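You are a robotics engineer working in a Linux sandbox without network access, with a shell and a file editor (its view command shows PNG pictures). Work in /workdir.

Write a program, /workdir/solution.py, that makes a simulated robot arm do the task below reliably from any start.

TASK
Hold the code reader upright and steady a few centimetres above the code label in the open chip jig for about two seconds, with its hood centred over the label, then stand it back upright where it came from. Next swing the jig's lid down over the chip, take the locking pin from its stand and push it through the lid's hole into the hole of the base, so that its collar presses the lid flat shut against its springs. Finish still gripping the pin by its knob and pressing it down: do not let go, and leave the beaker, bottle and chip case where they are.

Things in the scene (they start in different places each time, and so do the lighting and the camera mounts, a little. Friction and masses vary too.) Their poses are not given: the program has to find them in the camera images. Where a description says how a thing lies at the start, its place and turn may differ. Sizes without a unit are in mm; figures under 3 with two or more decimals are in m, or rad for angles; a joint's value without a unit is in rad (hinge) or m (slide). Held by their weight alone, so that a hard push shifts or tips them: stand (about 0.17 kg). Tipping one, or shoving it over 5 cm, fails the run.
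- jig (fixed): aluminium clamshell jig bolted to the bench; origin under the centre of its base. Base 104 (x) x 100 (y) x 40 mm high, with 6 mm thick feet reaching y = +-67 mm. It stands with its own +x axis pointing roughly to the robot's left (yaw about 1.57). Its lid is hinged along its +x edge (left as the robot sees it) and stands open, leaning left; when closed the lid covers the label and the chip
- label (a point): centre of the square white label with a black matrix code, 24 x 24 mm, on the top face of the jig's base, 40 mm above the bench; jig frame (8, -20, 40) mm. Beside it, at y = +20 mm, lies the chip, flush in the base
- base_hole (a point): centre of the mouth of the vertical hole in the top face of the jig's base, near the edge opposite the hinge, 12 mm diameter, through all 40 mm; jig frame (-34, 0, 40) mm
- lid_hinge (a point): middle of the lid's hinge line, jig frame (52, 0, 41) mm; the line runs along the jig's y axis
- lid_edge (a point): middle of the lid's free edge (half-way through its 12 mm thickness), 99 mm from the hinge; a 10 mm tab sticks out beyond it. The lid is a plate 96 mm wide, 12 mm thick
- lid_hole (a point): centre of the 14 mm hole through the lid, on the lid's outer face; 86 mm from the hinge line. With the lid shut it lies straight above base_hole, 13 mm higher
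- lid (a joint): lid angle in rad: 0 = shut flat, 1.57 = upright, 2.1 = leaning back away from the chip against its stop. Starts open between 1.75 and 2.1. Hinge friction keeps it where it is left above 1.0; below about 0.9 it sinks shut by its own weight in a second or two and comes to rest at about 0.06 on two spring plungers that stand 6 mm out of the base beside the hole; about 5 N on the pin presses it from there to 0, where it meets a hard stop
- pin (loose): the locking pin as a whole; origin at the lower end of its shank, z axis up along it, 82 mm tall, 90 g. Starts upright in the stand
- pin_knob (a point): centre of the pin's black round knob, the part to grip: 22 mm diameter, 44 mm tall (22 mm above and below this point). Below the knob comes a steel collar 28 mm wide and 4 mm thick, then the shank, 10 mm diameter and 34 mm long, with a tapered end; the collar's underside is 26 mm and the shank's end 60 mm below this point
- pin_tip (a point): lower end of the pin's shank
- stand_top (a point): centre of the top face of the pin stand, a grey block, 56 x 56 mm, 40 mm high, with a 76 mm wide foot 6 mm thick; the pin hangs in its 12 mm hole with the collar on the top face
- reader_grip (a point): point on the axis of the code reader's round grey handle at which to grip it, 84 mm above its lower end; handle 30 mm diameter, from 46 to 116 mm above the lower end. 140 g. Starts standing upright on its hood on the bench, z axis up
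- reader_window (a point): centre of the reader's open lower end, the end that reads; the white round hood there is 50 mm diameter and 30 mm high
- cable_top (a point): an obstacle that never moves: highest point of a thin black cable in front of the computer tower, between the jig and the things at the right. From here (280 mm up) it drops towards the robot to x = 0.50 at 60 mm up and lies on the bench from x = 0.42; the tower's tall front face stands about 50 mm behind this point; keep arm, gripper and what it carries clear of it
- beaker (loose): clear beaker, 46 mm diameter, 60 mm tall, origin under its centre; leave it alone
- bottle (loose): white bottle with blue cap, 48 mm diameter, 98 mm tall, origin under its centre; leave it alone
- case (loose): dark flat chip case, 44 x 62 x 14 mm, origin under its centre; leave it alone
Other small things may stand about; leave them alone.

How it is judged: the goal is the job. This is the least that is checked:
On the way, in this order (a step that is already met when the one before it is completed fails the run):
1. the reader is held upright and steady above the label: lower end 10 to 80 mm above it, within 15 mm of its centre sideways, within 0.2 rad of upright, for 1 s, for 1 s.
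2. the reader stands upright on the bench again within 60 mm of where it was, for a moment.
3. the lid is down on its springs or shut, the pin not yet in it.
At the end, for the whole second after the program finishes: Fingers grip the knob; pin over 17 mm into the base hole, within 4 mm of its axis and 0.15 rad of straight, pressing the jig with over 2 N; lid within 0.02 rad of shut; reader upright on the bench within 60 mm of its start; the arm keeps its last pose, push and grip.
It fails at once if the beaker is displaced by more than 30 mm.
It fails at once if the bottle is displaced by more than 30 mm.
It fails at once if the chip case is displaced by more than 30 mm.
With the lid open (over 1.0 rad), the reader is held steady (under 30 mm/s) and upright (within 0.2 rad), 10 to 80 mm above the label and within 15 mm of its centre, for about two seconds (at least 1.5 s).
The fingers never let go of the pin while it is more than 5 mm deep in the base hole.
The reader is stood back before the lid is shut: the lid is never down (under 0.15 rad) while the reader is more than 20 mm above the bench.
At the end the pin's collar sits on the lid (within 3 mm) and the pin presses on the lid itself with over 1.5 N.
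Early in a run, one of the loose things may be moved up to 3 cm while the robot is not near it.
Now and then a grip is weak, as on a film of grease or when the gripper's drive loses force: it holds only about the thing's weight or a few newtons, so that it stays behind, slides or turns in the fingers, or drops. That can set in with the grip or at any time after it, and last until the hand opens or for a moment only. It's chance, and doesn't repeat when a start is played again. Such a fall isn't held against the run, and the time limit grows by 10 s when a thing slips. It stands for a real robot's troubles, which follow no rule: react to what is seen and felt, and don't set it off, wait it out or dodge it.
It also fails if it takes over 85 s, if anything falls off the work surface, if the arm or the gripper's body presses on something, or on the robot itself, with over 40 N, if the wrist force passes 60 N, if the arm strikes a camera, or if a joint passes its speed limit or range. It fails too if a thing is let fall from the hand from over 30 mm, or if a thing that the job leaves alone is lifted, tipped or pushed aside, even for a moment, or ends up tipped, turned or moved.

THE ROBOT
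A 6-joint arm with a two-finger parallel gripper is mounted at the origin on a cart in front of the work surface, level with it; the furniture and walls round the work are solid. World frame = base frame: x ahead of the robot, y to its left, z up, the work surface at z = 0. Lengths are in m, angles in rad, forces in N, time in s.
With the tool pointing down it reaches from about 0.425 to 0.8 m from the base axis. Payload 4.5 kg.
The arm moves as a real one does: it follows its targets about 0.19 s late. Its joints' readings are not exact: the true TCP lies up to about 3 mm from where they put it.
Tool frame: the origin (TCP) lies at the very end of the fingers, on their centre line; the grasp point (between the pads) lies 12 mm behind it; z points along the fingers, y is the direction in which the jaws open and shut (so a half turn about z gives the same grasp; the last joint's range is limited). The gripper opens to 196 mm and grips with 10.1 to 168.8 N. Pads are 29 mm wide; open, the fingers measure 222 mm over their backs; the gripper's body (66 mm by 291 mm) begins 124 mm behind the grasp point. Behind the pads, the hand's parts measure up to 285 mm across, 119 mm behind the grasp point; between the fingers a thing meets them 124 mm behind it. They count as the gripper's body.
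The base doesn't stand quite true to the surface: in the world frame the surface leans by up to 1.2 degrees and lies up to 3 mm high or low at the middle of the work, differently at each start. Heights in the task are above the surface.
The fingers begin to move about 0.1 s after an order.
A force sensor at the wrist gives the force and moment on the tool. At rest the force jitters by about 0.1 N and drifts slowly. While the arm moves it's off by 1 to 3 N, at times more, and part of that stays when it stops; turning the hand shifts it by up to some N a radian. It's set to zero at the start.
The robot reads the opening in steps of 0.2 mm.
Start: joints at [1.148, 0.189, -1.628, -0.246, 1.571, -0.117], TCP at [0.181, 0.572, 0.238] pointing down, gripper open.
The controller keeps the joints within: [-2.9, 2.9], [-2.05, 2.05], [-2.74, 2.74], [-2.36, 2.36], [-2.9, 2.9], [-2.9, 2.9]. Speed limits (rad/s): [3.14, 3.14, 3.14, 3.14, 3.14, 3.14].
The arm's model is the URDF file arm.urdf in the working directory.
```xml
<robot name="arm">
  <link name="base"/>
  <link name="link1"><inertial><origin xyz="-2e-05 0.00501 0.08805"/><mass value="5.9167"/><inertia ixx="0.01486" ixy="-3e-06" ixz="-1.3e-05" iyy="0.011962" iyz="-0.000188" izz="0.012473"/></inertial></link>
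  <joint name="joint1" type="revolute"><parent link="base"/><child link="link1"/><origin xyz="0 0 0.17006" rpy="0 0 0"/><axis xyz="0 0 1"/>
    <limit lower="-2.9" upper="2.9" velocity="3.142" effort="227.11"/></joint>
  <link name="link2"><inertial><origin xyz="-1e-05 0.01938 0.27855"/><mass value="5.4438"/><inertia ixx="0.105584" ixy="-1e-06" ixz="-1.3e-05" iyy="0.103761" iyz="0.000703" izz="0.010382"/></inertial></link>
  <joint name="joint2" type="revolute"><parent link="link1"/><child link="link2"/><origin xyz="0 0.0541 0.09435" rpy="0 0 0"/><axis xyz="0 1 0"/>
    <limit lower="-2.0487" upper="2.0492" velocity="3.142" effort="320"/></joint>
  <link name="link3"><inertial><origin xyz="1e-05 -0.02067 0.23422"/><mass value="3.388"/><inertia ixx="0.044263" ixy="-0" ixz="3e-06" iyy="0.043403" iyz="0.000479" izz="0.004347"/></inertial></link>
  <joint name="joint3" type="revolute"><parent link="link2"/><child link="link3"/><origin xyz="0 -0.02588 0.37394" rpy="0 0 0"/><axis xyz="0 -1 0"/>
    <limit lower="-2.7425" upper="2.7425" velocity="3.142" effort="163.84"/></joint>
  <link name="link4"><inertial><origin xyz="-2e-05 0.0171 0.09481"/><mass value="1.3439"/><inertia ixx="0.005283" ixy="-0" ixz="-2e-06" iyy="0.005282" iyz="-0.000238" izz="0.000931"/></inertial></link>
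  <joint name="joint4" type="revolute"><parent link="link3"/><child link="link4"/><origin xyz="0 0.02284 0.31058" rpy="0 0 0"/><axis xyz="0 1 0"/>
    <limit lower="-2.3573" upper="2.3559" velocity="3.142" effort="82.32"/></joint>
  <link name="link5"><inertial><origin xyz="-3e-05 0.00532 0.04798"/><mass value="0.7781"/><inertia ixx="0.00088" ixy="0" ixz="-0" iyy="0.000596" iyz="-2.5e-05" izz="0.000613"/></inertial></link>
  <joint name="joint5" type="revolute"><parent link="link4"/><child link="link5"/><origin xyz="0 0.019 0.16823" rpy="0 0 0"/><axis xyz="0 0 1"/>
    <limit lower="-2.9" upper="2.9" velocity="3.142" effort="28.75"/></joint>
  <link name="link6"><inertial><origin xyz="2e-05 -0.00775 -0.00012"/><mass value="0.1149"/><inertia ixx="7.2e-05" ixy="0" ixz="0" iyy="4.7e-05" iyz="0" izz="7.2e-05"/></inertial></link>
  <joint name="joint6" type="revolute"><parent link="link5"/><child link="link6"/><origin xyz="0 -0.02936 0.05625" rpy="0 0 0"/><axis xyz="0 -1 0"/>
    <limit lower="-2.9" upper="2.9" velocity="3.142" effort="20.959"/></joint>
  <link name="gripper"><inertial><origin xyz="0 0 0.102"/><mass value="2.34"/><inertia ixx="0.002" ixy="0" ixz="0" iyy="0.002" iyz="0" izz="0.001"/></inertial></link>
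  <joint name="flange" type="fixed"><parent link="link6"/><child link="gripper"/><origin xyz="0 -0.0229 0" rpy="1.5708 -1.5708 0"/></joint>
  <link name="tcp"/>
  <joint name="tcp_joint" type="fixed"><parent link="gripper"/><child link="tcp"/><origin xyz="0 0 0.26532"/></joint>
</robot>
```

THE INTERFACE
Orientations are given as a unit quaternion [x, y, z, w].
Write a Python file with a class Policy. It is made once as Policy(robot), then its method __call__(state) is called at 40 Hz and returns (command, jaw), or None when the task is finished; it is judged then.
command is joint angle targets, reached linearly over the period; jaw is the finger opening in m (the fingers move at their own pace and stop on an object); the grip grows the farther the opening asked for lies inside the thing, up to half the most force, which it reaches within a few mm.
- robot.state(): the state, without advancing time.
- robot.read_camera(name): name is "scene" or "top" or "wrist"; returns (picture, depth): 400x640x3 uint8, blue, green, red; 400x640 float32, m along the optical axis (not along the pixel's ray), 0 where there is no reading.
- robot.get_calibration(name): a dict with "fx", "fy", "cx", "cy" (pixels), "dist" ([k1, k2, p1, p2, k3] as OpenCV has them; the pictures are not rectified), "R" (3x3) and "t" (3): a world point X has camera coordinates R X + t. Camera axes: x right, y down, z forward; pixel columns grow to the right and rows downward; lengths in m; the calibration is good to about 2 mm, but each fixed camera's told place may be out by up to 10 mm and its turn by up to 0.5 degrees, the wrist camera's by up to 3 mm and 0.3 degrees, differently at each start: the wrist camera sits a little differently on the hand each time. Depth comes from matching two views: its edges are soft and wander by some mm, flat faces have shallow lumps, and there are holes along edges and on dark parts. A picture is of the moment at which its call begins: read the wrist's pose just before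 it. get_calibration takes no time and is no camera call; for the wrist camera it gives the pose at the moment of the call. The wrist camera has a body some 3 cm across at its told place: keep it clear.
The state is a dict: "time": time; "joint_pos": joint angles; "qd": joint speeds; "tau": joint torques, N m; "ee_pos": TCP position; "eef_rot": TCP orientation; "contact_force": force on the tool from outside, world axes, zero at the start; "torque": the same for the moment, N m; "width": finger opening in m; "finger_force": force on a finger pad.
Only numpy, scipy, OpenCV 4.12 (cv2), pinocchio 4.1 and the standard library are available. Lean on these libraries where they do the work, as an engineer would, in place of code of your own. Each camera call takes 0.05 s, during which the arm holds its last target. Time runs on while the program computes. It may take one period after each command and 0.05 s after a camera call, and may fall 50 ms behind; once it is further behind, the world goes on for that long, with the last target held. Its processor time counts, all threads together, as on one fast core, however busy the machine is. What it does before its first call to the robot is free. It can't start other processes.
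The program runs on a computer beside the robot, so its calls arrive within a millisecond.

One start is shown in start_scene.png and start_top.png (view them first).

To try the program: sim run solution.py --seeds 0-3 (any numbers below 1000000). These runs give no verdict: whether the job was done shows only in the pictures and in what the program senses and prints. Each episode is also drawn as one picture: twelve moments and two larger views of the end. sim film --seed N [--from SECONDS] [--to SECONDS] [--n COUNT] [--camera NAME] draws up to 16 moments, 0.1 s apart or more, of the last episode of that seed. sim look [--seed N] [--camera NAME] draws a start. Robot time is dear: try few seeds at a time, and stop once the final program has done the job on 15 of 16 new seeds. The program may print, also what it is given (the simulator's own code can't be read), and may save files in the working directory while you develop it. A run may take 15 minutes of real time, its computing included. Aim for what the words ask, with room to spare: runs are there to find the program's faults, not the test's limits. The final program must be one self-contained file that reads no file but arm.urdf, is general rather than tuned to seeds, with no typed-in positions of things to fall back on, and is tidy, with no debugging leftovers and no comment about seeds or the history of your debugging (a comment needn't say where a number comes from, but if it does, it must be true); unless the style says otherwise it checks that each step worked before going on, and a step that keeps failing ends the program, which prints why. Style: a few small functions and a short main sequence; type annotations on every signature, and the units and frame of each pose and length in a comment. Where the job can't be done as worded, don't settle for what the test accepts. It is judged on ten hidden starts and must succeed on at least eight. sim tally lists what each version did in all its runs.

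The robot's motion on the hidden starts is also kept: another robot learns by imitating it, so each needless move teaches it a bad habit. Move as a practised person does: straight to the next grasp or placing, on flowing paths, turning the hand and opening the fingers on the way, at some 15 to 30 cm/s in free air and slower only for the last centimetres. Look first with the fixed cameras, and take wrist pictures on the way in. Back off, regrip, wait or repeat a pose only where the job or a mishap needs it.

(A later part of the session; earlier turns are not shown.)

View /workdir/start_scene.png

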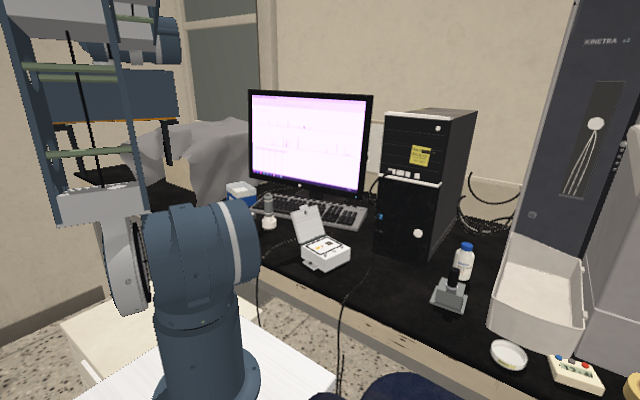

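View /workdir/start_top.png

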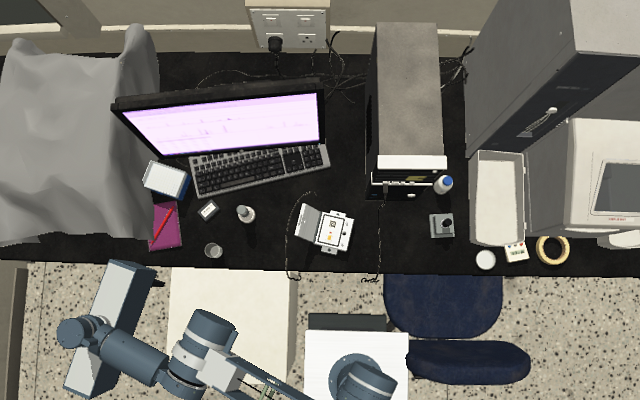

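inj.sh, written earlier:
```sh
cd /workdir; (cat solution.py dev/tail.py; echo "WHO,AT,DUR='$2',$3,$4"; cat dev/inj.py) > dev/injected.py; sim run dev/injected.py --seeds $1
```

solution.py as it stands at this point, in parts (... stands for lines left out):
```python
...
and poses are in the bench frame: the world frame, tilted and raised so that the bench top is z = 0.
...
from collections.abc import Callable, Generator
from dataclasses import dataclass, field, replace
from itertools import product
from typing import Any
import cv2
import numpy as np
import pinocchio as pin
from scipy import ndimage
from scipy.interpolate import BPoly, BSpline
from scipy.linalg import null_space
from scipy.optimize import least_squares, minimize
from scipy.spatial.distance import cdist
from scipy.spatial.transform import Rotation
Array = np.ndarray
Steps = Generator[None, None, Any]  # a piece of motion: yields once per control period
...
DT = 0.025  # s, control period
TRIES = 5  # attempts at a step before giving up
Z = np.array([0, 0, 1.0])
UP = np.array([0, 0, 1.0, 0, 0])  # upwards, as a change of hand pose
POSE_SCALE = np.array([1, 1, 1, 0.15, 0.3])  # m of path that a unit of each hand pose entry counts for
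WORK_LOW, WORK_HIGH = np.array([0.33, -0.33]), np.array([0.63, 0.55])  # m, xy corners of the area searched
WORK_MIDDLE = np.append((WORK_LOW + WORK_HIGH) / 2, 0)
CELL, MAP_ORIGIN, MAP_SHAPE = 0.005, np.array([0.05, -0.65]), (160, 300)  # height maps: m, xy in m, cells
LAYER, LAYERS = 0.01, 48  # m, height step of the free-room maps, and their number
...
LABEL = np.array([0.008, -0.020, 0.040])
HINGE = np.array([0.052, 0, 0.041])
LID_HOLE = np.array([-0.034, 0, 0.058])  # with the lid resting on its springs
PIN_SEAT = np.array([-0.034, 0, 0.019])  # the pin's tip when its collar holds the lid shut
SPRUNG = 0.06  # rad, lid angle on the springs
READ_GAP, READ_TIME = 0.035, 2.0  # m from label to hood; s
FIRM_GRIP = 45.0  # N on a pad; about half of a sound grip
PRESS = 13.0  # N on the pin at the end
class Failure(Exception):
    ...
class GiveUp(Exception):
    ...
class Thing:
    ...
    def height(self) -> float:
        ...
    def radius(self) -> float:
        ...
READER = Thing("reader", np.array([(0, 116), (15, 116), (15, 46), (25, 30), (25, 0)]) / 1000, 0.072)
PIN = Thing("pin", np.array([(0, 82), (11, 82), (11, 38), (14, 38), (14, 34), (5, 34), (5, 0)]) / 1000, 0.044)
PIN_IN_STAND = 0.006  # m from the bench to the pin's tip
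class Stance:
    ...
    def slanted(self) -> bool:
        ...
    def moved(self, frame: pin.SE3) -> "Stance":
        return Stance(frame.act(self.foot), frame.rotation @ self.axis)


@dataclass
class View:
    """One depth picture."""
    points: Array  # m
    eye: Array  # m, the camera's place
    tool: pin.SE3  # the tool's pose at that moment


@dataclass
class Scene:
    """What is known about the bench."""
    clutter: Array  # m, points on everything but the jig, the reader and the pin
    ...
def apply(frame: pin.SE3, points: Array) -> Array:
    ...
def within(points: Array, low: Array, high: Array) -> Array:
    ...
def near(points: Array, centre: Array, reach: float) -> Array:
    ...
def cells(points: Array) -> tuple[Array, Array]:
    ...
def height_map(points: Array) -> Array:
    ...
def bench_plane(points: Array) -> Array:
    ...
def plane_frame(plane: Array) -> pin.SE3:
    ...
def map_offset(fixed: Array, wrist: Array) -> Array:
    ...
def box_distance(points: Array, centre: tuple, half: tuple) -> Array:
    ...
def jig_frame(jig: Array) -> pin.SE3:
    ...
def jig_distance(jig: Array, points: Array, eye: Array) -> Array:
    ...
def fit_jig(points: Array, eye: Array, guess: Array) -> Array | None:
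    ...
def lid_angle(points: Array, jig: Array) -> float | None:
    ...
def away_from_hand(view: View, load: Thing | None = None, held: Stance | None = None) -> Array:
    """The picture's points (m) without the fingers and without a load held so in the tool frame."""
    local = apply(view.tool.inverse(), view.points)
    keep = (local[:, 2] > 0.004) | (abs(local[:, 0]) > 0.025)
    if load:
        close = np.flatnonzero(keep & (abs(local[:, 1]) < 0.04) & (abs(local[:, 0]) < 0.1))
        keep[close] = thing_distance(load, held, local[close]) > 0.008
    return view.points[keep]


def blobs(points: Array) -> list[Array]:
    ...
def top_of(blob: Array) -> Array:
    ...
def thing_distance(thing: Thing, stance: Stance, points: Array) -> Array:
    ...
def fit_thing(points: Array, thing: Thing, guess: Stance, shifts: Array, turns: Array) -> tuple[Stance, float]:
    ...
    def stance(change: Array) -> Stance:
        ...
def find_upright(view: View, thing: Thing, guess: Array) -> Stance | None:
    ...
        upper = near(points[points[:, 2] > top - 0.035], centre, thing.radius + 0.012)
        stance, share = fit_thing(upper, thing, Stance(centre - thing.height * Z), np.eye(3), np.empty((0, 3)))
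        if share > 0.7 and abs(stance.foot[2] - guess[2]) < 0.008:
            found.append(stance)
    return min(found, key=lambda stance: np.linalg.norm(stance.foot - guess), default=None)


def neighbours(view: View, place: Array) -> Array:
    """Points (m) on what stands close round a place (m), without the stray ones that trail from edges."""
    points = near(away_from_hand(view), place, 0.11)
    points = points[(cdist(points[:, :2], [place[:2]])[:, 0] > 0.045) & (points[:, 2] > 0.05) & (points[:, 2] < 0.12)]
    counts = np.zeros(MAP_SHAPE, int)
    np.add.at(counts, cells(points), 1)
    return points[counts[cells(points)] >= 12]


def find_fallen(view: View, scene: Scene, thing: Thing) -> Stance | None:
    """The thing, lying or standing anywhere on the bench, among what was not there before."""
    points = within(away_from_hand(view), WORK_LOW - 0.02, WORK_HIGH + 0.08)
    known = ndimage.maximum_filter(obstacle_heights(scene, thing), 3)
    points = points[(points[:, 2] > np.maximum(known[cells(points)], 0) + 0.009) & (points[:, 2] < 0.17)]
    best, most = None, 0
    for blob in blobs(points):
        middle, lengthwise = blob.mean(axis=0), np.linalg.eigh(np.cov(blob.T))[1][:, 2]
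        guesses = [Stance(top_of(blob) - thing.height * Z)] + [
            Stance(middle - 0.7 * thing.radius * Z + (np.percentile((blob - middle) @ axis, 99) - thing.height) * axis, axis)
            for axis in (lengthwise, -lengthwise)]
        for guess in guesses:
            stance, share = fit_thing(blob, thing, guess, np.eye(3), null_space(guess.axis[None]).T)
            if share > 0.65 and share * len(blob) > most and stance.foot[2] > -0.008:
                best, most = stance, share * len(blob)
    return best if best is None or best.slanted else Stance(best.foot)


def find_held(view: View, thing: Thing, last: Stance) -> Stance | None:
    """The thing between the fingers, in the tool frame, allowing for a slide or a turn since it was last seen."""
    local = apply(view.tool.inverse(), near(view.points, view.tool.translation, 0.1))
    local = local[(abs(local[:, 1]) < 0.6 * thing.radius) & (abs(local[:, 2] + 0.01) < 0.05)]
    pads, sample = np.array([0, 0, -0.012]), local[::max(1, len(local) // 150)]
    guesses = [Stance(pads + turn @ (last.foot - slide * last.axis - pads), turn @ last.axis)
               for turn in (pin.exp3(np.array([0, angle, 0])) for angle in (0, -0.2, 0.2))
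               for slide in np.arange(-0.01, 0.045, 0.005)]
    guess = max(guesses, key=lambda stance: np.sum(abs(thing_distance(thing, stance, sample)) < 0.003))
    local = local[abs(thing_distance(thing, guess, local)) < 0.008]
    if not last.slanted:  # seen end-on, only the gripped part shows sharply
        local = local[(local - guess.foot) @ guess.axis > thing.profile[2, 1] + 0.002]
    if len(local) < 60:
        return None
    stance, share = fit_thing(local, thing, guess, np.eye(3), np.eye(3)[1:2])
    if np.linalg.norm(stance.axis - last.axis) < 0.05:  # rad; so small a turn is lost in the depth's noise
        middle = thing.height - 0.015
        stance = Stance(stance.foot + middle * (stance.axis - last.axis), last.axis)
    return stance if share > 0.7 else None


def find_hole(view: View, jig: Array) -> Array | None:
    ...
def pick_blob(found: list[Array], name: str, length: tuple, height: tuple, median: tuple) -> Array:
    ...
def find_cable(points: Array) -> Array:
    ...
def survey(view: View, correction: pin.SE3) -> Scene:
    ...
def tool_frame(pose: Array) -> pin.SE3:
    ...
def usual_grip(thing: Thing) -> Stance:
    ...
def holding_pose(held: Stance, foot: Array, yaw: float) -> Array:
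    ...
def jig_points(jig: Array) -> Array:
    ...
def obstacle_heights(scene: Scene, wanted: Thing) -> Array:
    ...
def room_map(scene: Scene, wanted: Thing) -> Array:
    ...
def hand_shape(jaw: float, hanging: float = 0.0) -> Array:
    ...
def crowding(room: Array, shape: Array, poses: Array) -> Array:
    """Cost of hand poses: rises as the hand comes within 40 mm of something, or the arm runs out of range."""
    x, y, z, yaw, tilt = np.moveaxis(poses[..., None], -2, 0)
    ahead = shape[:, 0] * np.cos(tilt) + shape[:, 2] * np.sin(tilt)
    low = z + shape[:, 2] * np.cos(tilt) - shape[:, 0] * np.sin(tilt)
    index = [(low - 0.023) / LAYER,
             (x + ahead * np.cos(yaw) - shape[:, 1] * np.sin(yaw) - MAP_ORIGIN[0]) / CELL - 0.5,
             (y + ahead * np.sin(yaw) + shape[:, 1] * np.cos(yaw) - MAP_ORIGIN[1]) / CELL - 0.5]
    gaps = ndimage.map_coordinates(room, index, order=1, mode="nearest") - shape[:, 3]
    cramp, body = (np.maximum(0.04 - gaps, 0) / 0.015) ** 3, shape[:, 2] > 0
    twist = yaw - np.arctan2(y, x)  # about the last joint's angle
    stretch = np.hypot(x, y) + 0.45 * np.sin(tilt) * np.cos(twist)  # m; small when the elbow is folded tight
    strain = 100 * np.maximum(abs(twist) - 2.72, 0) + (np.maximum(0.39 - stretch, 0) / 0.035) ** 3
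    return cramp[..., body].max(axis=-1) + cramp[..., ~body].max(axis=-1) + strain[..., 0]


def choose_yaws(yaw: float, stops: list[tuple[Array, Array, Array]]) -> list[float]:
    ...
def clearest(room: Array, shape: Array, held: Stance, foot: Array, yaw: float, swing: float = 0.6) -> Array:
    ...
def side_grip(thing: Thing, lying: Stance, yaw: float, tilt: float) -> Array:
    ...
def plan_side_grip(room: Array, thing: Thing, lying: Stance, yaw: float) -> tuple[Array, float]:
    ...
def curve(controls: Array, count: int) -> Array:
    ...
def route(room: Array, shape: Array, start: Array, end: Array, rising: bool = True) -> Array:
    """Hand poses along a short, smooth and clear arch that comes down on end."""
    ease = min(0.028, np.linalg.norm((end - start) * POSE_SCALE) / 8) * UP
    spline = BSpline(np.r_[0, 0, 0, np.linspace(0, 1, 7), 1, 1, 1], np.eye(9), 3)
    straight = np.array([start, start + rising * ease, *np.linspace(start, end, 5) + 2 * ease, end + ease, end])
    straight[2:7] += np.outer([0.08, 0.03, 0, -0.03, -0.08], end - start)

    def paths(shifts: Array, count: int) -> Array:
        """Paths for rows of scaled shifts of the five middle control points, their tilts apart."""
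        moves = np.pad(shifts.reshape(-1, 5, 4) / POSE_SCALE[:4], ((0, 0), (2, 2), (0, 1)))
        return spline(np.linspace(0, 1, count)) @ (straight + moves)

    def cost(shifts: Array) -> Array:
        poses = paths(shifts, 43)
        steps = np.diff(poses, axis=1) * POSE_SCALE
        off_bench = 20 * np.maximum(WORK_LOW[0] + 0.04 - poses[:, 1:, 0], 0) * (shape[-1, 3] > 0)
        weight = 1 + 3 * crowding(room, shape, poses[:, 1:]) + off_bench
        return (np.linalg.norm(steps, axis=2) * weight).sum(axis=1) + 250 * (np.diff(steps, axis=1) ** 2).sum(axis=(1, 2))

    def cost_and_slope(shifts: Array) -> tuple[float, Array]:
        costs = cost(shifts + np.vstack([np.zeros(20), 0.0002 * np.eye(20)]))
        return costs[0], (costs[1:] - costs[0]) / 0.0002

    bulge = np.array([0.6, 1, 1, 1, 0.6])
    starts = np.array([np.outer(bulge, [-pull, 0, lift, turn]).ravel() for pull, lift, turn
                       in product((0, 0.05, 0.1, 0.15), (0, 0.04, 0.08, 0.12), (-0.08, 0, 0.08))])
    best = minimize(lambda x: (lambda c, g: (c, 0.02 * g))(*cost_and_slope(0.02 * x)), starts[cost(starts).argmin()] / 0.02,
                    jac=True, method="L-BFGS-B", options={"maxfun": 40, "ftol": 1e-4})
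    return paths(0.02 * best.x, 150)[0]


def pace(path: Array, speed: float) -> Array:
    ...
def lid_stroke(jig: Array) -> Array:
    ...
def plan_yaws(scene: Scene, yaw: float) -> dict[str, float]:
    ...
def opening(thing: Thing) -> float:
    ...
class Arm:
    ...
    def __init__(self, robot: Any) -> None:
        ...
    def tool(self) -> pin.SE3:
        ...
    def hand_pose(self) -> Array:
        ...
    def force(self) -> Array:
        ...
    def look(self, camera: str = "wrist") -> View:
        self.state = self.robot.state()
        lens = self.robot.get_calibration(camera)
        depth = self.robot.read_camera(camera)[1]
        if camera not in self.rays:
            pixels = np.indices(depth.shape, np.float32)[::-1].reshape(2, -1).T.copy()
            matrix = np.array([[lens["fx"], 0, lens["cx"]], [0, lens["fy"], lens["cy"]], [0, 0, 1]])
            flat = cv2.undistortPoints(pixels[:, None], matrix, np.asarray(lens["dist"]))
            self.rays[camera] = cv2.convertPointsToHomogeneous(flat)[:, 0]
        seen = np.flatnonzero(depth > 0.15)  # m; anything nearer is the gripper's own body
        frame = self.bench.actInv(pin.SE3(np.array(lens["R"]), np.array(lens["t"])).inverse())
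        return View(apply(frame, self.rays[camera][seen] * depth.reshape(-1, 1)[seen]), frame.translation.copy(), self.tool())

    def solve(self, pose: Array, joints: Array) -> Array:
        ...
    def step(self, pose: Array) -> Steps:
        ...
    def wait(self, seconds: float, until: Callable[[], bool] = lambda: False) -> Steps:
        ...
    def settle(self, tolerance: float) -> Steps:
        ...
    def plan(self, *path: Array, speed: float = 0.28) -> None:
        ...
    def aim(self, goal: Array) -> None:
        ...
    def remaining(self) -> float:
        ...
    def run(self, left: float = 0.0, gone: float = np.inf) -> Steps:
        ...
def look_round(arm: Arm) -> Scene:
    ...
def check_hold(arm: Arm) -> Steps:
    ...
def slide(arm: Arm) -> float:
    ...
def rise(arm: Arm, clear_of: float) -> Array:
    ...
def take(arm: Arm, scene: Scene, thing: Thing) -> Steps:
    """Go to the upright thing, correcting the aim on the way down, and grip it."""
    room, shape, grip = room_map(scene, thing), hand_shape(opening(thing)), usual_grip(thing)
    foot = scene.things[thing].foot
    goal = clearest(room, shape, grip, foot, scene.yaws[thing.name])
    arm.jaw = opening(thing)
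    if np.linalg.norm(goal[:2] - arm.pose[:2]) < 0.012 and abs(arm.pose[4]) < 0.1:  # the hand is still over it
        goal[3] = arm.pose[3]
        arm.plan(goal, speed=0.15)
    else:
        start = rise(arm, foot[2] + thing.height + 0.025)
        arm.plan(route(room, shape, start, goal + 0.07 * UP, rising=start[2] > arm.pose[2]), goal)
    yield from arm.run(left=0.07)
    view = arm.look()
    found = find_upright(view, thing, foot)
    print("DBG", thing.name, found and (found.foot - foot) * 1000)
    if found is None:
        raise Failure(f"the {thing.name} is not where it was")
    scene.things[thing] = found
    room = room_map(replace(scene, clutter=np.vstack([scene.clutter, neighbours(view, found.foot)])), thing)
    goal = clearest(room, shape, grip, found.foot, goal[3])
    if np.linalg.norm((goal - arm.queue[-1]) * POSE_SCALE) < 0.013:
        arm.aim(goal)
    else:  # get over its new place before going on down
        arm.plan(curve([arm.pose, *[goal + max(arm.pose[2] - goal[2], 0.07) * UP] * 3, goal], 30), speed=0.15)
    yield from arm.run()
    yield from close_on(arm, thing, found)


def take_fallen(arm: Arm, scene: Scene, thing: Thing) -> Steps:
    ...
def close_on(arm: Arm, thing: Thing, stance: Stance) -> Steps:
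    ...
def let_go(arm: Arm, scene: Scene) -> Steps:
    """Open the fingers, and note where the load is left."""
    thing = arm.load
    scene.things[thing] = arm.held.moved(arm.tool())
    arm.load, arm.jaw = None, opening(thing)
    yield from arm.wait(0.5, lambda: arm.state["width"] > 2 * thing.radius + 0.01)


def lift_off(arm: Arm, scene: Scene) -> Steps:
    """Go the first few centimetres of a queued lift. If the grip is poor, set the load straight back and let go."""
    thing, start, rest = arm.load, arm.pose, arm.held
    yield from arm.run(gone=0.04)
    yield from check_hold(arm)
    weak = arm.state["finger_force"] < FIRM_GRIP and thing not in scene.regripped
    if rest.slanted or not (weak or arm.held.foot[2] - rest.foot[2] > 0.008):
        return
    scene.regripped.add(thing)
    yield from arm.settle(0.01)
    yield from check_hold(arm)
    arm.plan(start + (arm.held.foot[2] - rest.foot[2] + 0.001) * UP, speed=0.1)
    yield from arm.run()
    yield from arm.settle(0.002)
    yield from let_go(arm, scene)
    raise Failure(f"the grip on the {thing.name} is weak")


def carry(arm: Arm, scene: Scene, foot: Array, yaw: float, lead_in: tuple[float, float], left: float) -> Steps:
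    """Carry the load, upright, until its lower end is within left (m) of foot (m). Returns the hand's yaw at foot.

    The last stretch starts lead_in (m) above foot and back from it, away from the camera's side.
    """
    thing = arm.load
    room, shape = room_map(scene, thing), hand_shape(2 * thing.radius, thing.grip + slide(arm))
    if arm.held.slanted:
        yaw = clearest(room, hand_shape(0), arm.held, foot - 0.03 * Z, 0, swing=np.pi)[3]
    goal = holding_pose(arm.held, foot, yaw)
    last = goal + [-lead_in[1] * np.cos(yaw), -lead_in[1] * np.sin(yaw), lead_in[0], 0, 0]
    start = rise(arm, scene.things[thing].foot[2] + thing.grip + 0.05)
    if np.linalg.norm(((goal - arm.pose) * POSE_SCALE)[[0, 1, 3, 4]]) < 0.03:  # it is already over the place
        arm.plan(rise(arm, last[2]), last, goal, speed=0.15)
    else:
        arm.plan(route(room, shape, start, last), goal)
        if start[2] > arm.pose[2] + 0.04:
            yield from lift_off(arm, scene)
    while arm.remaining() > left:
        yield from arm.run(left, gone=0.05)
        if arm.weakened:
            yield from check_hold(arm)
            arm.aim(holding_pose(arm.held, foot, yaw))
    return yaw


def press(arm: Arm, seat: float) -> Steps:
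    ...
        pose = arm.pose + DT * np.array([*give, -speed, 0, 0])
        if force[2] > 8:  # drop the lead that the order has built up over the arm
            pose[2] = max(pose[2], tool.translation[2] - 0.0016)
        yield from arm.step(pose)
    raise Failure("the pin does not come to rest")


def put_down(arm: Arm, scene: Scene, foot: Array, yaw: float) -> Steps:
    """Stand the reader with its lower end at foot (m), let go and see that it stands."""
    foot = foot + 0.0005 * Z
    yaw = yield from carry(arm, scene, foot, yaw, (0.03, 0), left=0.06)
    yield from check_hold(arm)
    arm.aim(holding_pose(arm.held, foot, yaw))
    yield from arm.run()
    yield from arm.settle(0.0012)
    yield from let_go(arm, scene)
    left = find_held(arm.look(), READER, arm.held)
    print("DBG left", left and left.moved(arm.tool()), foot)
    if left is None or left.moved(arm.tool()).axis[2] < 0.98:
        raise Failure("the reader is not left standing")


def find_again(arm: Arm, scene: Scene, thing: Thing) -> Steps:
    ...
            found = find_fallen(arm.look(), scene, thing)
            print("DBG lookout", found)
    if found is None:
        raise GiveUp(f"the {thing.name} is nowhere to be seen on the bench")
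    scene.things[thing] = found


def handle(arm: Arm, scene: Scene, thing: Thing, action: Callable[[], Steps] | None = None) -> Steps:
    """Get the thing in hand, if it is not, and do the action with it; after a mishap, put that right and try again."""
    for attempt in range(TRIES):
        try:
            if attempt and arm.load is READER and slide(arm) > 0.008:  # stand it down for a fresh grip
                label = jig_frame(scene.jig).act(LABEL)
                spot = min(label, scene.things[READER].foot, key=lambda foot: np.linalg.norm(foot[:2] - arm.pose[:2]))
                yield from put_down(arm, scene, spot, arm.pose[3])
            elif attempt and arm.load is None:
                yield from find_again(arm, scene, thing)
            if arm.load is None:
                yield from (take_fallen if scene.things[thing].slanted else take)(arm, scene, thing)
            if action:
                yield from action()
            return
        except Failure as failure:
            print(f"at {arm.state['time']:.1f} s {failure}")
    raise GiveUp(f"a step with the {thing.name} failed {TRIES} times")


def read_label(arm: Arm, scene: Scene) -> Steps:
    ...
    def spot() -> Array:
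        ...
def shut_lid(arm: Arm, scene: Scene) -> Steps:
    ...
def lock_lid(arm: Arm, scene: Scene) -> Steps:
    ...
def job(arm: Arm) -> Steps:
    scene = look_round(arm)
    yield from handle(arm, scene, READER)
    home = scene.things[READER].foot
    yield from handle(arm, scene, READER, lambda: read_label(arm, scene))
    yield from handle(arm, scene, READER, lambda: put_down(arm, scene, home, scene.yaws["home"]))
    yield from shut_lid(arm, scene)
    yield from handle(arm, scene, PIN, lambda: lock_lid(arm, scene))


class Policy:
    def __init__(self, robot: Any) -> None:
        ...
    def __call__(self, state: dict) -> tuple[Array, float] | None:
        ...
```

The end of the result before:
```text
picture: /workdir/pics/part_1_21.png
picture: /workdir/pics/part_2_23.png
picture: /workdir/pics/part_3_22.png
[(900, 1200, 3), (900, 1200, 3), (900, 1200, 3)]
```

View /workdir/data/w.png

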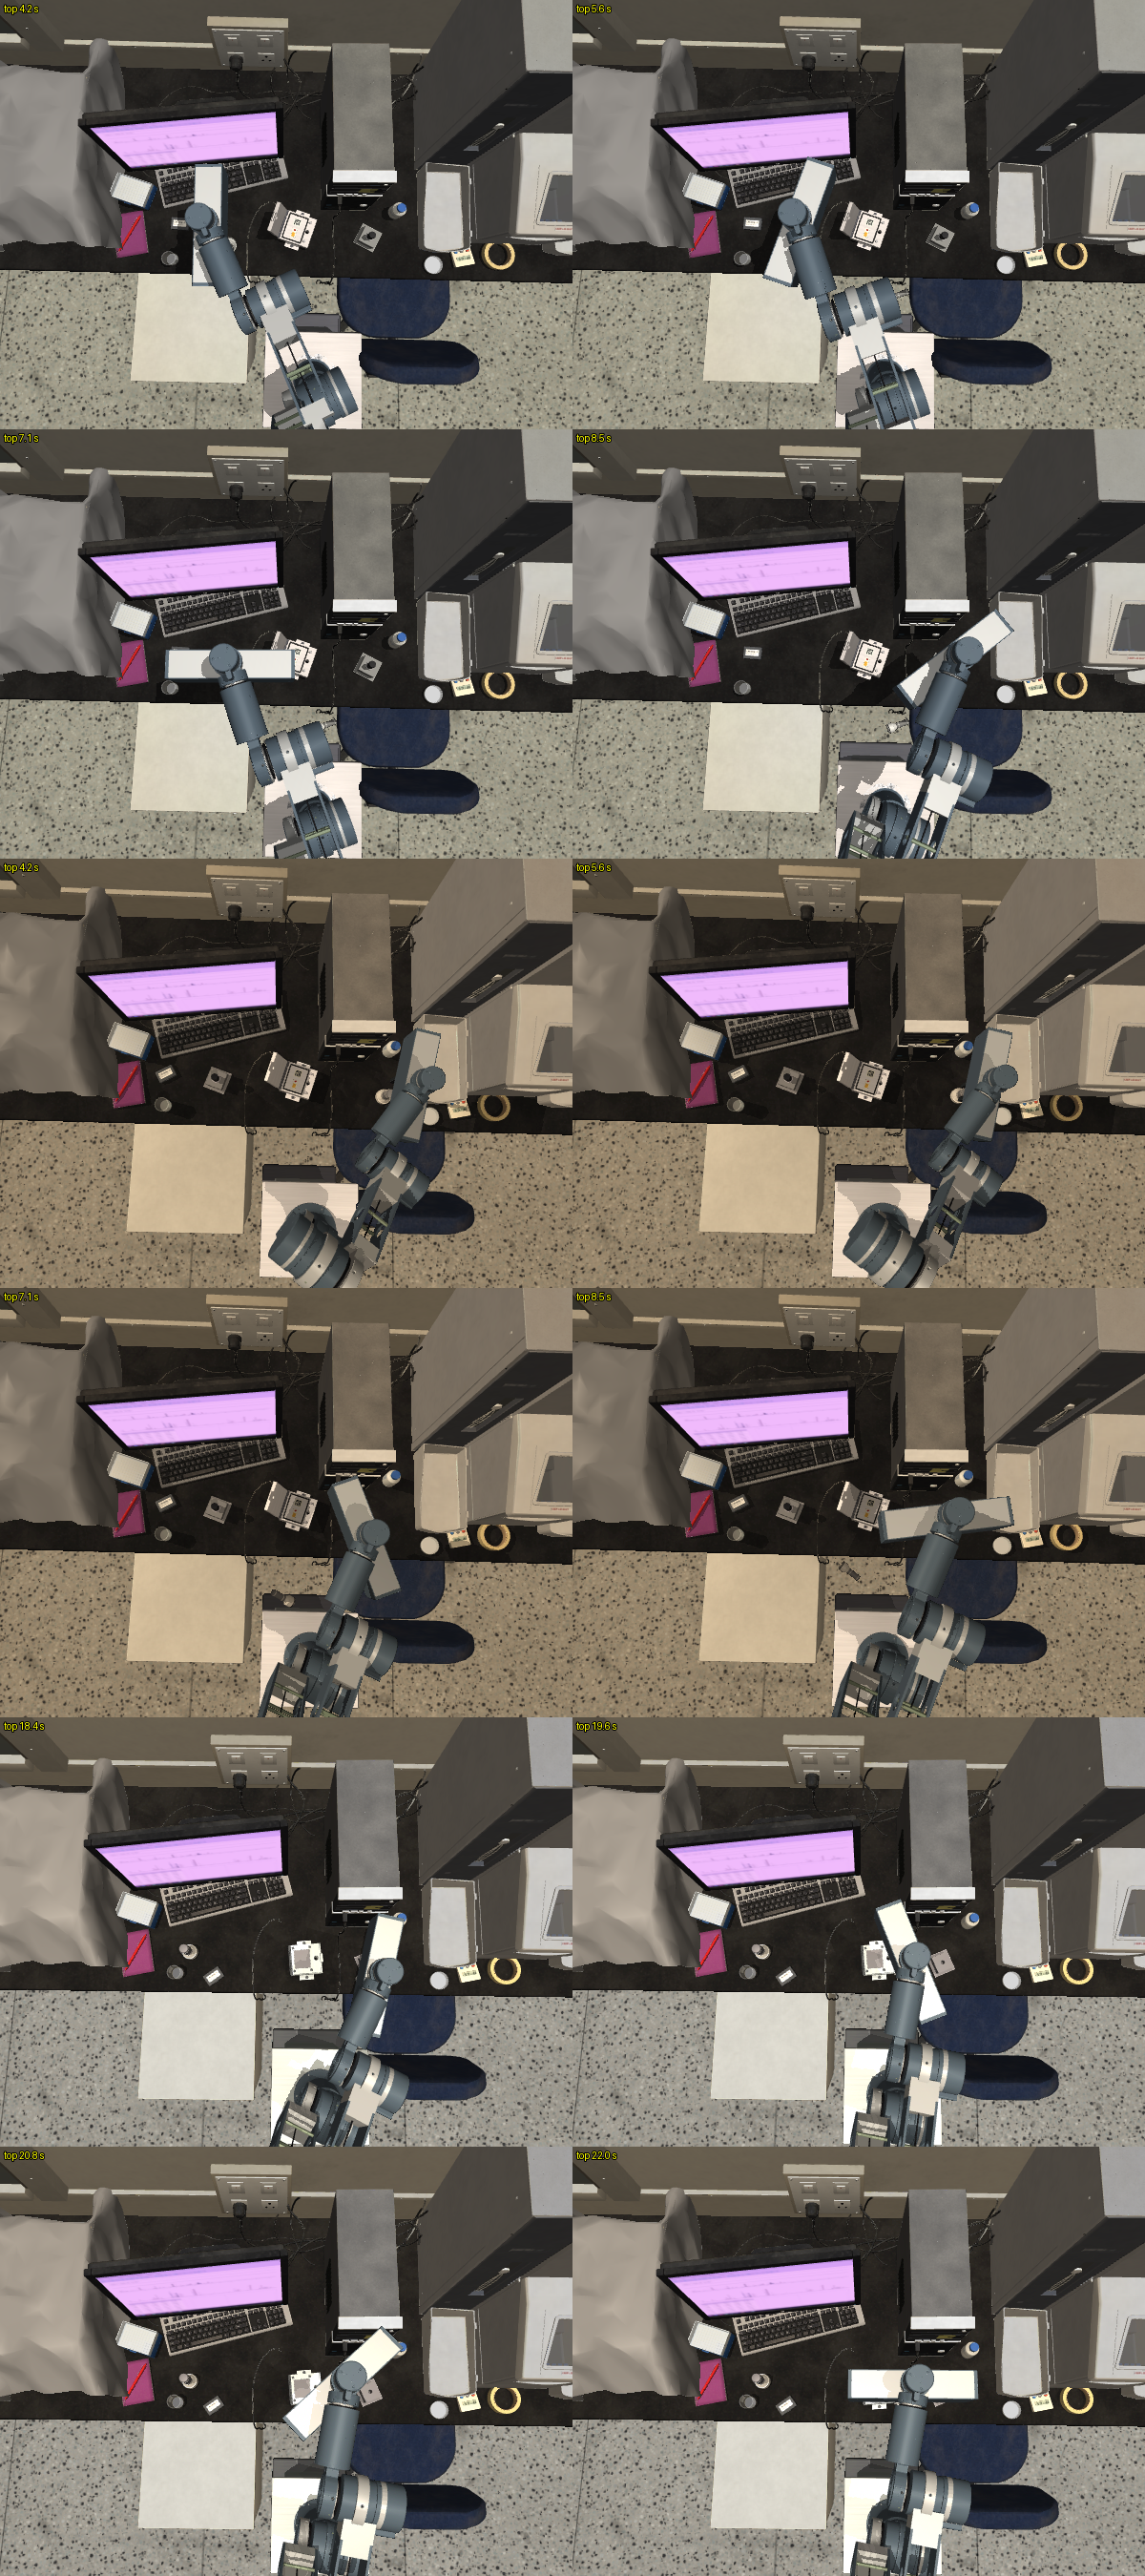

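```bash
cd /workdir; python3 - <<'E'
s=open('solution.py').read()
def rep(a,b):
    global s
    assert s.count(a)==1,a
    s=s.replace(a,b)
rep("""    points: Array  # m
    eye""","""    points: Array  # m
    sound: Array  # whether each point is on a surface, not one of the strays that trail from edges
    eye""")
rep("""        return View(apply(frame, self.rays[camera][seen] * depth.reshape(-1, 1)[seen]), frame.translation.copy(), self.tool())
""","""        window = np.ones((3, 3))
        jump = cv2.dilate(depth, window) - cv2.erode(np.where(depth > 0, depth, np.inf), window)  # m
        points = apply(frame, self.rays[camera][seen] * depth.reshape(-1, 1)[seen])
        return View(points, jump.ravel()[seen] < 0.015, frame.translation.copy(), self.tool())
""")
rep('''    keep = (local[:, 2] > 0.004) | (abs(local[:, 0]) > 0.025)
''','''    keep = view.sound & ((local[:, 2] > 0.005) | (abs(local[:, 0]) > 0.025))
''')
rep("""The picture's points (m) without""","""The picture's sound points (m) without""")
a=s.index("def neighbours(");b=s.index("def find_held(")
s=s[:a]+'''def neighbours(view: View, place: Array) -> Array:
    """Points (m) on the things that stand close round a place (m)."""
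    points = near(away_from_hand(view), place, 0.11)
    return points[(cdist(points[:, :2], [place[:2]])[:, 0] > 0.045) & (points[:, 2] > 0.05) & (points[:, 2] < 0.12)]


def find_fallen(view: View, scene: Scene, thing: Thing) -> Stance | None:
    """The thing, lying or standing on the bench or the jig, among what was not there before."""
    points = within(away_from_hand(view), WORK_LOW, WORK_HIGH)
    known = ndimage.maximum_filter(obstacle_heights(scene, thing), 3)
    points = points[(points[:, 2] > np.maximum(known[cells(points)], 0) + 0.009) & (points[:, 2] < 0.17)]
    side_area = -2 * np.trapezoid(*thing.profile.T)  # m2
    best, best_share = None, 0.75
    for blob in blobs(points):
        if not 0.3 < np.sum(height_map(blob) > -1) * CELL ** 2 / side_area < 1.5:
            continue
        middle, lengthwise = blob.mean(axis=0), np.linalg.eigh(np.cov(blob.T))[1][:, 2]
        guesses = [Stance(top_of(blob) - thing.height * Z)]
        for axis in (lengthwise, -lengthwise):
            top = middle + np.percentile((blob - middle) @ axis, 99) * axis - 0.7 * thing.radius * Z
            guesses.append(Stance(top - thing.height * axis, axis))
        for guess in guesses:
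            stance, share = fit_thing(blob, thing, guess, np.eye(3), null_space(guess.axis[None]).T)
            resting = stance.axis[2] > 0.99 and thing is READER or abs(stance.axis[2]) < 0.3
            print("DBG cand", len(blob), stance, share)
            if share > best_share and resting and -0.008 < stance.foot[2] < 0.085:
                best, best_share = stance if stance.slanted else Stance(stance.foot), share
    return best


'''+s[b:]
rep("cramp[..., ~body].max(axis=-1)","cramp[..., ~body].max(axis=-1, initial=0)")
rep("    return paths(0.02 * best.x, 150)[0]\n","""    path = paths(0.02 * best.x, 150)[0]
    if crowding(room, shape[shape[:, 2] > 0], path).max() > 12:  # the hand's body would pass within about 6 mm
        raise Failure(f"there is no clear way to {end.round(3)}")
    return path
""")
a=s.index("def lift_off");b=s.index("def carry(")
s=s[:a]+'''def regrip(arm: Arm, scene: Scene) -> Steps:
    """Let go of the load, which rests on something, and grip it afresh at the usual height."""
    thing, slid = arm.load, slide(arm)
    yield from let_go(arm, scene)
    if slid > 0.004:
        arm.plan(arm.pose - slid * UP, speed=0.1)
        yield from arm.run()
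    yield from close_on(arm, thing, scene.things[thing])


def lift_off(arm: Arm, scene: Scene) -> Steps:
    """Go the first few centimetres of a queued lift. If the grip is poor, set the load straight back and regrip."""
    thing, start, before = arm.load, arm.pose, slide(arm)
    yield from arm.run(gone=0.045)
    felt = arm.weakened
    yield from check_hold(arm)
    if arm.held.slanted or not felt and slide(arm) < before + 0.004:
        return
    yield from arm.settle(0.008)
    yield from check_hold(arm)
    weak = arm.state["finger_force"] < FIRM_GRIP and thing not in scene.regripped
    if not weak and slide(arm) < 0.012:  # it holds
        arm.plan(arm.queue)
        return
    scene.regripped.add(thing)
    arm.plan(start + (slide(arm) - before + 0.001) * UP, speed=0.1)
    yield from arm.run()
    yield from arm.settle(0.002)
    yield from regrip(arm, scene)
    raise Failure(f"the grip on the {thing.name} was weak")


'''+s[b:]
rep("""        if start[2] > arm.pose[2] + 0.04:
            yield from lift_off(arm, scene)
""","""        if start[2] > arm.pose[2] + 0.04:
            yield from lift_off(arm, scene)
            arm.aim(holding_pose(arm.held, foot, yaw))
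""")
a=s.index("def put_down(");b=s.index("def handle(")
s=s[:a]+'''def set_down(arm: Arm, scene: Scene, foot: Array, yaw: float) -> Steps:
    """Lower the reader until it stands with its lower end at foot (m)."""
    foot = foot + 0.0005 * Z
    yaw = yield from carry(arm, scene, foot, yaw, (0.03, 0), left=0.06)
    yield from check_hold(arm)
    arm.aim(holding_pose(arm.held, foot, yaw))
    yield from arm.run()
    yield from arm.settle(0.0012)


def stand_back(arm: Arm, scene: Scene, home: Array) -> Steps:
    """Stand the reader with its lower end at home (m), let go and see that it stands."""
    yield from set_down(arm, scene, home, scene.yaws["home"])
    yield from let_go(arm, scene)
    left = find_held(arm.look(), READER, arm.held)
    print("DBG left", left and left.moved(arm.tool()), home)
    if left is None or left.moved(arm.tool()).axis[2] < 0.98:
        raise Failure("the reader is not left standing")


def find_again(arm: Arm, scene: Scene, thing: Thing) -> Steps:
    """Find a thing that was lost: under the hand if it stayed behind, or else from high over the bench."""
    places = [scene.things[thing].foot] + [jig_frame(scene.jig).act(LABEL)] * (thing is READER)
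    below = min(places, key=lambda foot: np.linalg.norm(foot[:2] - arm.pose[:2]))
    lookouts = [np.array([0.41, arm.pose[1] + side, 0.25, 0, 0]) for side in (0, -0.1, 0.1)]  # see the bench's depth
    arm.jaw = opening(thing)
    yield from arm.wait(0.5, lambda: arm.state["width"] > 2 * thing.radius + 0.015)
    arm.plan(rise(arm, below[2] + thing.height + 0.035))
    yield from arm.run()
    yield from arm.settle(0.005)
    found = find_upright(arm.look(), thing, below)
    while found is None and lookouts:
        arm.plan(route(room_map(scene, thing), hand_shape(arm.jaw), arm.pose, lookouts.pop(0)))
        yield from arm.run()
        view = arm.look()
        found = find_upright(view, thing, places[0]) or find_fallen(view, scene, thing)
        print("DBG lookout", found)
    if found is None:
        raise GiveUp(f"the {thing.name} is nowhere to be seen on the bench")
    scene.things[thing] = found


'''+s[b:]
rep("""                yield from put_down(arm, scene, spot, arm.pose[3])
""","""                yield from set_down(arm, scene, spot, arm.pose[3])
                yield from regrip(arm, scene)
""")
rep("""arm.load is READER and slide(arm) > 0.008:""","""arm.load is READER and not arm.held.slanted and slide(arm) > 0.012:""")
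rep("""put_down(arm, scene, home, scene.yaws["home"])""","stand_back(arm, scene, home)")
rep("""        arm.plan(goal, speed=0.15)
    else:
        start""","""        arm.plan(goal + max(arm.pose[2] - goal[2], 0) * UP, goal, speed=0.2)
    else:
        start""")
open('solution.py','w').write(s)
E
python3 -c "import numpy;print(numpy.__version__)"; OMP_NUM_THREADS=1 python3 dev/pl.py | tail -1; bash dev/inj.sh 22,24 pin 1.2 0.4; bash dev/inj.sh 25,26 reader 0.55 0.5
```

```text
2.3.5
[28.133 28.133 28.133 26.122 26.097 24.883] 0.0408202572380952 0.08961423299999893
seed 22: stopped at 23.85 s: the force at the wrist passed 60 N (23.85 s, 0.44 s of it while the program computed)
  peaks (forces smoothed over 0.04 s; joint_speed as a share of its limit): {'wrist_N': 63.88, 'joint_speed': 0.57}
  printed:
    [ 0.4452  0.0436 -0.0003  1.6565  1.835 ] [array([0.4641, 0.4339, 0.    ]), array([ 0.4379, -0.167 ,  0.006 ])] [ 89.  89.  89.  89.  52. 112.]
    DBG reader [ 2.4102  5.9345 -2.5901]
    DBG jig [ 0.4461  0.0477 -0.0006  1.658   1.811 ]
    DBG left Stance(foot=array([ 0.4656,  0.4402, -0.0028]), axis=array([-0.0006, -0.001 ,  1.    ])) [ 0.4665  0.4399 -0.0026]
    DBG lid 0.6518635868526377
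    DBG pin [-0.8382  1.2044 -1.8224]
    at 18.9 s the pin is not to be seen in the fingers
    at 19.0 s the pin has slipped out of the fingers
    DBG cand 213 Stance(foot=array([ 0.3707, -0.0011, -0.0588]), axis=array([ 0.1401, -0.0207,  0.9899])) 0.568075117370892
    DBG cand 213 Stance(foot=array([ 0.416 , -0.0522,  0.0054]), axis=array([-0.5737,  0.8115,  0.1111])) 0.9859154929577465
    DBG cand 213 Stance(foot=array([0.3496, 0.0402, 0.0164]), axis=array([ 0.5905, -0.8028, -0.0822])) 0.9906103286384976
    DBG lookout Stance(foot=array([0.3496, 0.0402, 0.0164]), axis=array([ 0.5905, -0.8028, -0.0822]))
    DBG side [ 0.3809 -0.0024  0.004  -0.9366  0.    ] 1.9634954084936207 59.37378664866112
    DBG cand 685 Stance(foot=array([ 0.3662,  0.055 , -0.0265]), axis=array([ 0.1532, -0.7782,  0.609 ])) 0.3323615160349854
    DBG cand 685 Stance(foot=array([ 0.4129, -0.0476,  0.0062]), axis=array([-0.5642,  0.8206,  0.0906])) 0.8746355685131195
    DBG cand 685 Stance(foot=array([0.3517, 0.0413, 0.0143]), axis=array([ 0.5656, -0.8224, -0.0611])) 0.9912536443148688
    DBG lying Stance(foot=array([0.3517, 0.0413, 0.0143]), axis=array([ 0.5656, -0.8224, -0.0611])) Stance(foot=array([0.3496, 0.0402, 0.0164]), axis=array([ 0.5905, -0.8028, -0.0822]))
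seed 24: ran (23.82 s, 0.67 s of it while the program computed)
  peaks (forces smoothed over 0.04 s; joint_speed as a share of its limit): {'wrist_N': 6.26, 'joint_speed': 0.28}
  printed:
    [0.422  0.0562 0.0003 1.5191 1.8948] [array([ 0.3936, -0.1707,  0.    ]), array([0.4344, 0.3669, 0.006 ])] [-6. -6. -6. -6. -6. -6.]
    DBG reader [ 3.9643  0.9187 -1.139 ]
    DBG jig [0.4245 0.059  0.0004 1.5411 1.8673]
    DBG left Stance(foot=array([ 0.3978, -0.1715, -0.0014]), axis=array([-0.0008,  0.0008,  1.    ])) [ 0.3976 -0.1698 -0.0011]
    DBG lid 0.6950118371178622
    DBG pin [ 7.7666  2.5732 -0.6976]
    at 19.6 s the pin has slipped out of the fingers
    DBG cand 315 Stance(foot=array([ 0.4132,  0.1529, -0.0594]), axis=array([ 0.0308, -0.0548,  0.998 ])) 0.43492063492063493
    DBG cand 315 Stance(foot=array([0.4114, 0.0917, 0.0062]), axis=array([0.0531, 0.9934, 0.1019])) 0.9777777777777777
    DBG cand 315 Stance(foot=array([0.4175, 0.2072, 0.0168]), axis=array([-0.0507, -0.9954, -0.0816])) 0.9968253968253968
    DBG lookout Stance(foot=array([0.4175, 0.2072, 0.0168]), axis=array([-0.0507, -0.9954, -0.0816]))
    DBG side [ 0.4148  0.1545  0.0144  1.5199 -0.75  ] 0.0 20.61962005840205
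    at 21.0 s there is no clear way to [ 0.415  0.154  0.074  1.52  -0.75 ]
    DBG cand 321 Stance(foot=array([ 0.4064,  0.1586, -0.0581]), axis=array([ 0.1187, -0.1057,  0.9873])) 0.42679127725856697
    DBG cand 321 Stance(foot=array([0.4094, 0.0946, 0.0068]), axis=array([0.0839, 0.9912, 0.1026])) 0.9439252336448598
    DBG cand 321 Stance(foot=array([0.4182, 0.2079, 0.0164]), axis=array([-0.0718, -0.9951, -0.0687])) 0.9813084112149533
    DBG lookout Stance(foot=array([0.4182, 0.2079, 0.0164]), axis=array([-0.0718, -0.9951, -0.0687]))
    DBG side [ 0.4144  0.1551  0.0147  1.4988 -0.75  ] 0.0 20.31093434807265
    at 21.5 s there is no clear way to [ 0.414  0.155  0.075  1.499 -0.75 ]
    DBG cand 318 Stance(foot=array([ 0.4086,  0.1565, -0.0586]), axis=array([ 0.0859, -0.095 ,  0.9918])) 0.41509433962264153
    DBG cand 318 Stance(foot=array([0.4111, 0.0934, 0.0077]), axis=array([0.0508, 0.9951, 0.0853])) 0.9559748427672956
    DBG cand 318 Stance(foot=array([0.4168, 0.2079, 0.0165]), axis=array([-0.0493, -0.9963, -0.0707])) 0.9874213836477987
    DBG lookout Stance(foot=array([0.4168, 0.2079, 0.0165]), axis=array([-0.0493, -0.9963, -0.0707]))
    DBG side [ 0.4142  0.1551  0.0147  1.5214 -0.75  ] 0.0 20.04505072251268
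    at 21.9 s there is no clear way to [ 0.414  0.155  0.075  1.521 -0.75 ]
    DBG cand 310 Stance(foot=array([ 0.4172,  0.1589, -0.0588]), axis=array([-0.0166, -0.1104,  0.9937])) 0.3967741935483871
    DBG cand 310 Stance(foot=array([0.4084, 0.0951, 0.0069]), axis=array([0.1053, 0.9897, 0.0973])) 0.9516129032258065
    DBG cand 310 Stance(foot=array([0.4198, 0.208 , 0.0163]), axis=array([-0.0962, -0.993 , -0.0686])) 0.9870967741935484
    DBG lookout Stance(foot=array([0.4198, 0.208 , 0.0163]), axis=array([-0.0962, -0.993 , -0.0686]))
    DBG side [ 0.4147  0.1553  0.0145  1.4742 -0.75  ] 0.0 21.27190958092677
    at 22.4 s there is no clear way to [ 0.415  0.155  0.075  1.474 -0.75 ]
    stopped: a step with the pin failed 5 times
    data/run_7168797127.pkl end 22.4
    WEAK 15 [[19.1583, 0.3142381366342306, 0.022043999999999998, 0.006999999999999999], [19.3833, 0.0, 0.024048, 0.006999999999999999], [19.6083, 0.0, 0.019205, 0.006999999999999999]]
seed 22 drawn, picture: /workdir/pics/film_62_22.png
seed 24 drawn, picture: /workdir/pics/film_62_24.png
2 run
seed 25: ran (10.47 s, 0.79 s of it while the program computed)
  peaks (forces smoothed over 0.04 s; joint_speed as a share of its limit): {'wrist_N': 3.38, 'joint_speed': 0.45}
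  printed:
    [ 0.4469  0.1319 -0.001   1.448   2.0693] [array([ 0.406 , -0.1686,  0.    ]), array([0.4374, 0.4361, 0.006 ])] [60. 60. 60. 66. 72. 72.]
    DBG reader [-6.3602 -4.5985 -0.2306]
    DBG 5.3 held [-1.446  -1.6184 97.7632] 0.0
    at 5.8 s the reader has slipped out of the fingers
    DBG cand 1446 Stance(foot=array([0.5313, 0.2198, 0.0722]), axis=array([-0.8684,  0.1261,  0.4796])) 0.16298342541436464
    DBG cand 1446 Stance(foot=array([0.5284, 0.2317, 0.1058]), axis=array([-0.9964,  0.0629,  0.056 ])) 0.2513812154696133
    DBG cand 1446 Stance(foot=array([0.3857, 0.2478, 0.104 ]), axis=array([ 0.9827, -0.1652,  0.0841])) 0.2569060773480663
    DBG cand 1245 Stance(foot=array([ 0.4784, -0.3214,  0.0004]), axis=array([-0.3663,  0.86  ,  0.3554])) 0.5897435897435898
    DBG cand 1245 Stance(foot=array([ 0.4784, -0.3214,  0.0004]), axis=array([-0.3663,  0.8599,  0.3554])) 0.5897435897435898
    DBG cand 1245 Stance(foot=array([ 0.4308, -0.2199,  0.0274]), axis=array([ 0.4489, -0.8865, -0.1127])) 0.8942307692307693
    DBG lookout Stance(foot=array([ 0.4308, -0.2199,  0.0274]), axis=array([ 0.4489, -0.8865, -0.1127]))
    DBG side [ 0.4672 -0.2917  0.0063 -1.102   0.    ] -1.5707963267948966 23.182755448419528
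    at 7.5 s there is no clear way to [ 0.467 -0.292  0.066 -1.102  0.   ]
    DBG cand 1489 Stance(foot=array([0.458 , 0.2009, 0.0206]), axis=array([-0.0368,  0.3063,  0.9512])) 0.15013404825737264
    DBG cand 1489 Stance(foot=array([0.5298, 0.2318, 0.1053]), axis=array([-0.9975,  0.0526,  0.0472])) 0.26273458445040215
    DBG cand 1489 Stance(foot=array([0.3873, 0.2499, 0.1042]), axis=array([ 0.9769, -0.2007,  0.0727])) 0.257372654155496
    DBG cand 1258 Stance(foot=array([ 0.4784, -0.3219,  0.0002]), axis=array([-0.3665,  0.8602,  0.3547])) 0.6285714285714286
    DBG cand 1258 Stance(foot=array([ 0.4784, -0.3218,  0.0001]), axis=array([-0.367 ,  0.8595,  0.3558])) 0.6349206349206349
    DBG cand 1258 Stance(foot=array([ 0.4305, -0.2195,  0.0275]), axis=array([ 0.4518, -0.8848, -0.1144])) 0.8825396825396825
    DBG lookout Stance(foot=array([ 0.4305, -0.2195,  0.0275]), axis=array([ 0.4518, -0.8848, -0.1144]))
    DBG side [ 0.4671 -0.2912  0.0062 -1.0987  0.    ] -1.5707963267948966 23.470426073367822
    at 8.0 s there is no clear way to [ 0.467 -0.291  0.066 -1.099  0.   ]
    DBG cand 1487 Stance(foot=array([0.4553, 0.2025, 0.0208]), axis=array([-0.004 ,  0.2873,  0.9578])) 0.15591397849462366
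    DBG cand 1487 Stance(foot=array([0.5285, 0.2291, 0.1049]), axis=array([-0.9963,  0.0775,  0.0378])) 0.23655913978494625
    DBG cand 1487 Stance(foot=array([0.3863, 0.249 , 0.1009]), axis=array([ 0.972 , -0.2082,  0.1088])) 0.22849462365591397
    DBG cand 1280 Stance(foot=array([ 0.4787, -0.3209,  0.0003]), axis=array([-0.3762,  0.8551,  0.3567])) 0.63125
    DBG cand 1280 Stance(foot=array([ 0.4786, -0.3209,  0.0003]), axis=array([-0.3763,  0.8551,  0.3567])) 0.634375
    DBG cand 1280 Stance(foot=array([ 0.4303, -0.219 ,  0.0274]), axis=array([ 0.4532, -0.8843, -0.1124])) 0.884375
    DBG lookout Stance(foot=array([ 0.4303, -0.219 ,  0.0274]), axis=array([ 0.4532, -0.8843, -0.1124]))
    DBG side [ 0.4671 -0.2907  0.0063 -1.0971  0.    ] -1.5707963267948966 23.715271398069667
    at 8.4 s there is no clear way to [ 0.467 -0.291  0.066 -1.097  0.   ]
    DBG cand 1534 Stance(foot=array([0.5274, 0.227 , 0.0993]), axis=array([-0.9866,  0.1128,  0.1177])) 0.25732899022801303
    DBG cand 1534 Stance(foot=array([0.5281, 0.227 , 0.0987]), axis=array([-0.9864,  0.1079,  0.1237])) 0.247557003257329
    DBG cand 1534 Stance(foot=array([0.3864, 0.2477, 0.1037]), axis=array([ 0.9805, -0.1852,  0.0655])) 0.2768729641693811
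    DBG cand 1255 Stance(foot=array([ 0.4783, -0.321 ,  0.0005]), axis=array([-0.3744,  0.8578,  0.3521])) 0.6178343949044586
    DBG cand 1255 Stance(foot=array([ 0.4783, -0.321 ,  0.0005]), axis=array([-0.3746,  0.8577,  0.3522])) 0.6178343949044586
    DBG cand 1255 Stance(foot=array([ 0.4304, -0.219 ,  0.0274]), axis=array([ 0.4501, -0.8858, -0.1133])) 0.9140127388535032
    DBG lookout Stance(foot=array([ 0.4304, -0.219 ,  0.0274]), axis=array([ 0.4501, -0.8858, -0.1133]))
    DBG side [ 0.4669 -0.2908  0.0062 -1.1007  0.    ] -1.5707963267948966 23.336902205698145
    at 9.0 s there is no clear way to [ 0.467 -0.291  0.066 -1.101  0.   ]
    stopped: a step with the reader failed 5 times
    data/run_7191443973.pkl end 9.0
    WEAK 18 [[5.275, 1.7679270613007247, 0.030227, 0.015], [5.55, 0.0, 0.032063999999999995, 0.015], [5.8, 0.0, 0.027221, 0.015]]
seed 26: ran (10.37 s, 0.19 s of it while the program computed)
  peaks (forces smoothed over 0.04 s; joint_speed as a share of its limit): {'wrist_N': 3.16, 'joint_speed': 0.58}
  printed:
    [0.4806 0.0453 0.0003 1.6859 2.0547] [array([0.4031, 0.2842, 0.    ]), array([ 0.4767, -0.2163,  0.006 ])] [ 89.  89.  89.  89.  66. 112.]
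    DBG reader [ 2.0535  3.3986 -1.4982]
    at 4.3 s the reader is not to be seen in the fingers
    at 4.4 s the reader has slipped out of the fingers
    DBG lookout None
    DBG lookout None
    DBG lookout None
    stopped: the reader is nowhere to be seen on the bench
    data/run_7190222045.pkl end 9.0
    WEAK 19 [[3.7917, 0.4332067770883441, 0.03006, 0.015], [4.1167, 0.0, 0.032063999999999995, 0.015], [4.3417, 0.0, 0.027221, 0.015]]
seed 25 drawn, picture: /workdir/pics/film_64_25.png
seed 26 drawn, picture: /workdir/pics/film_64_26.png
2 run
```

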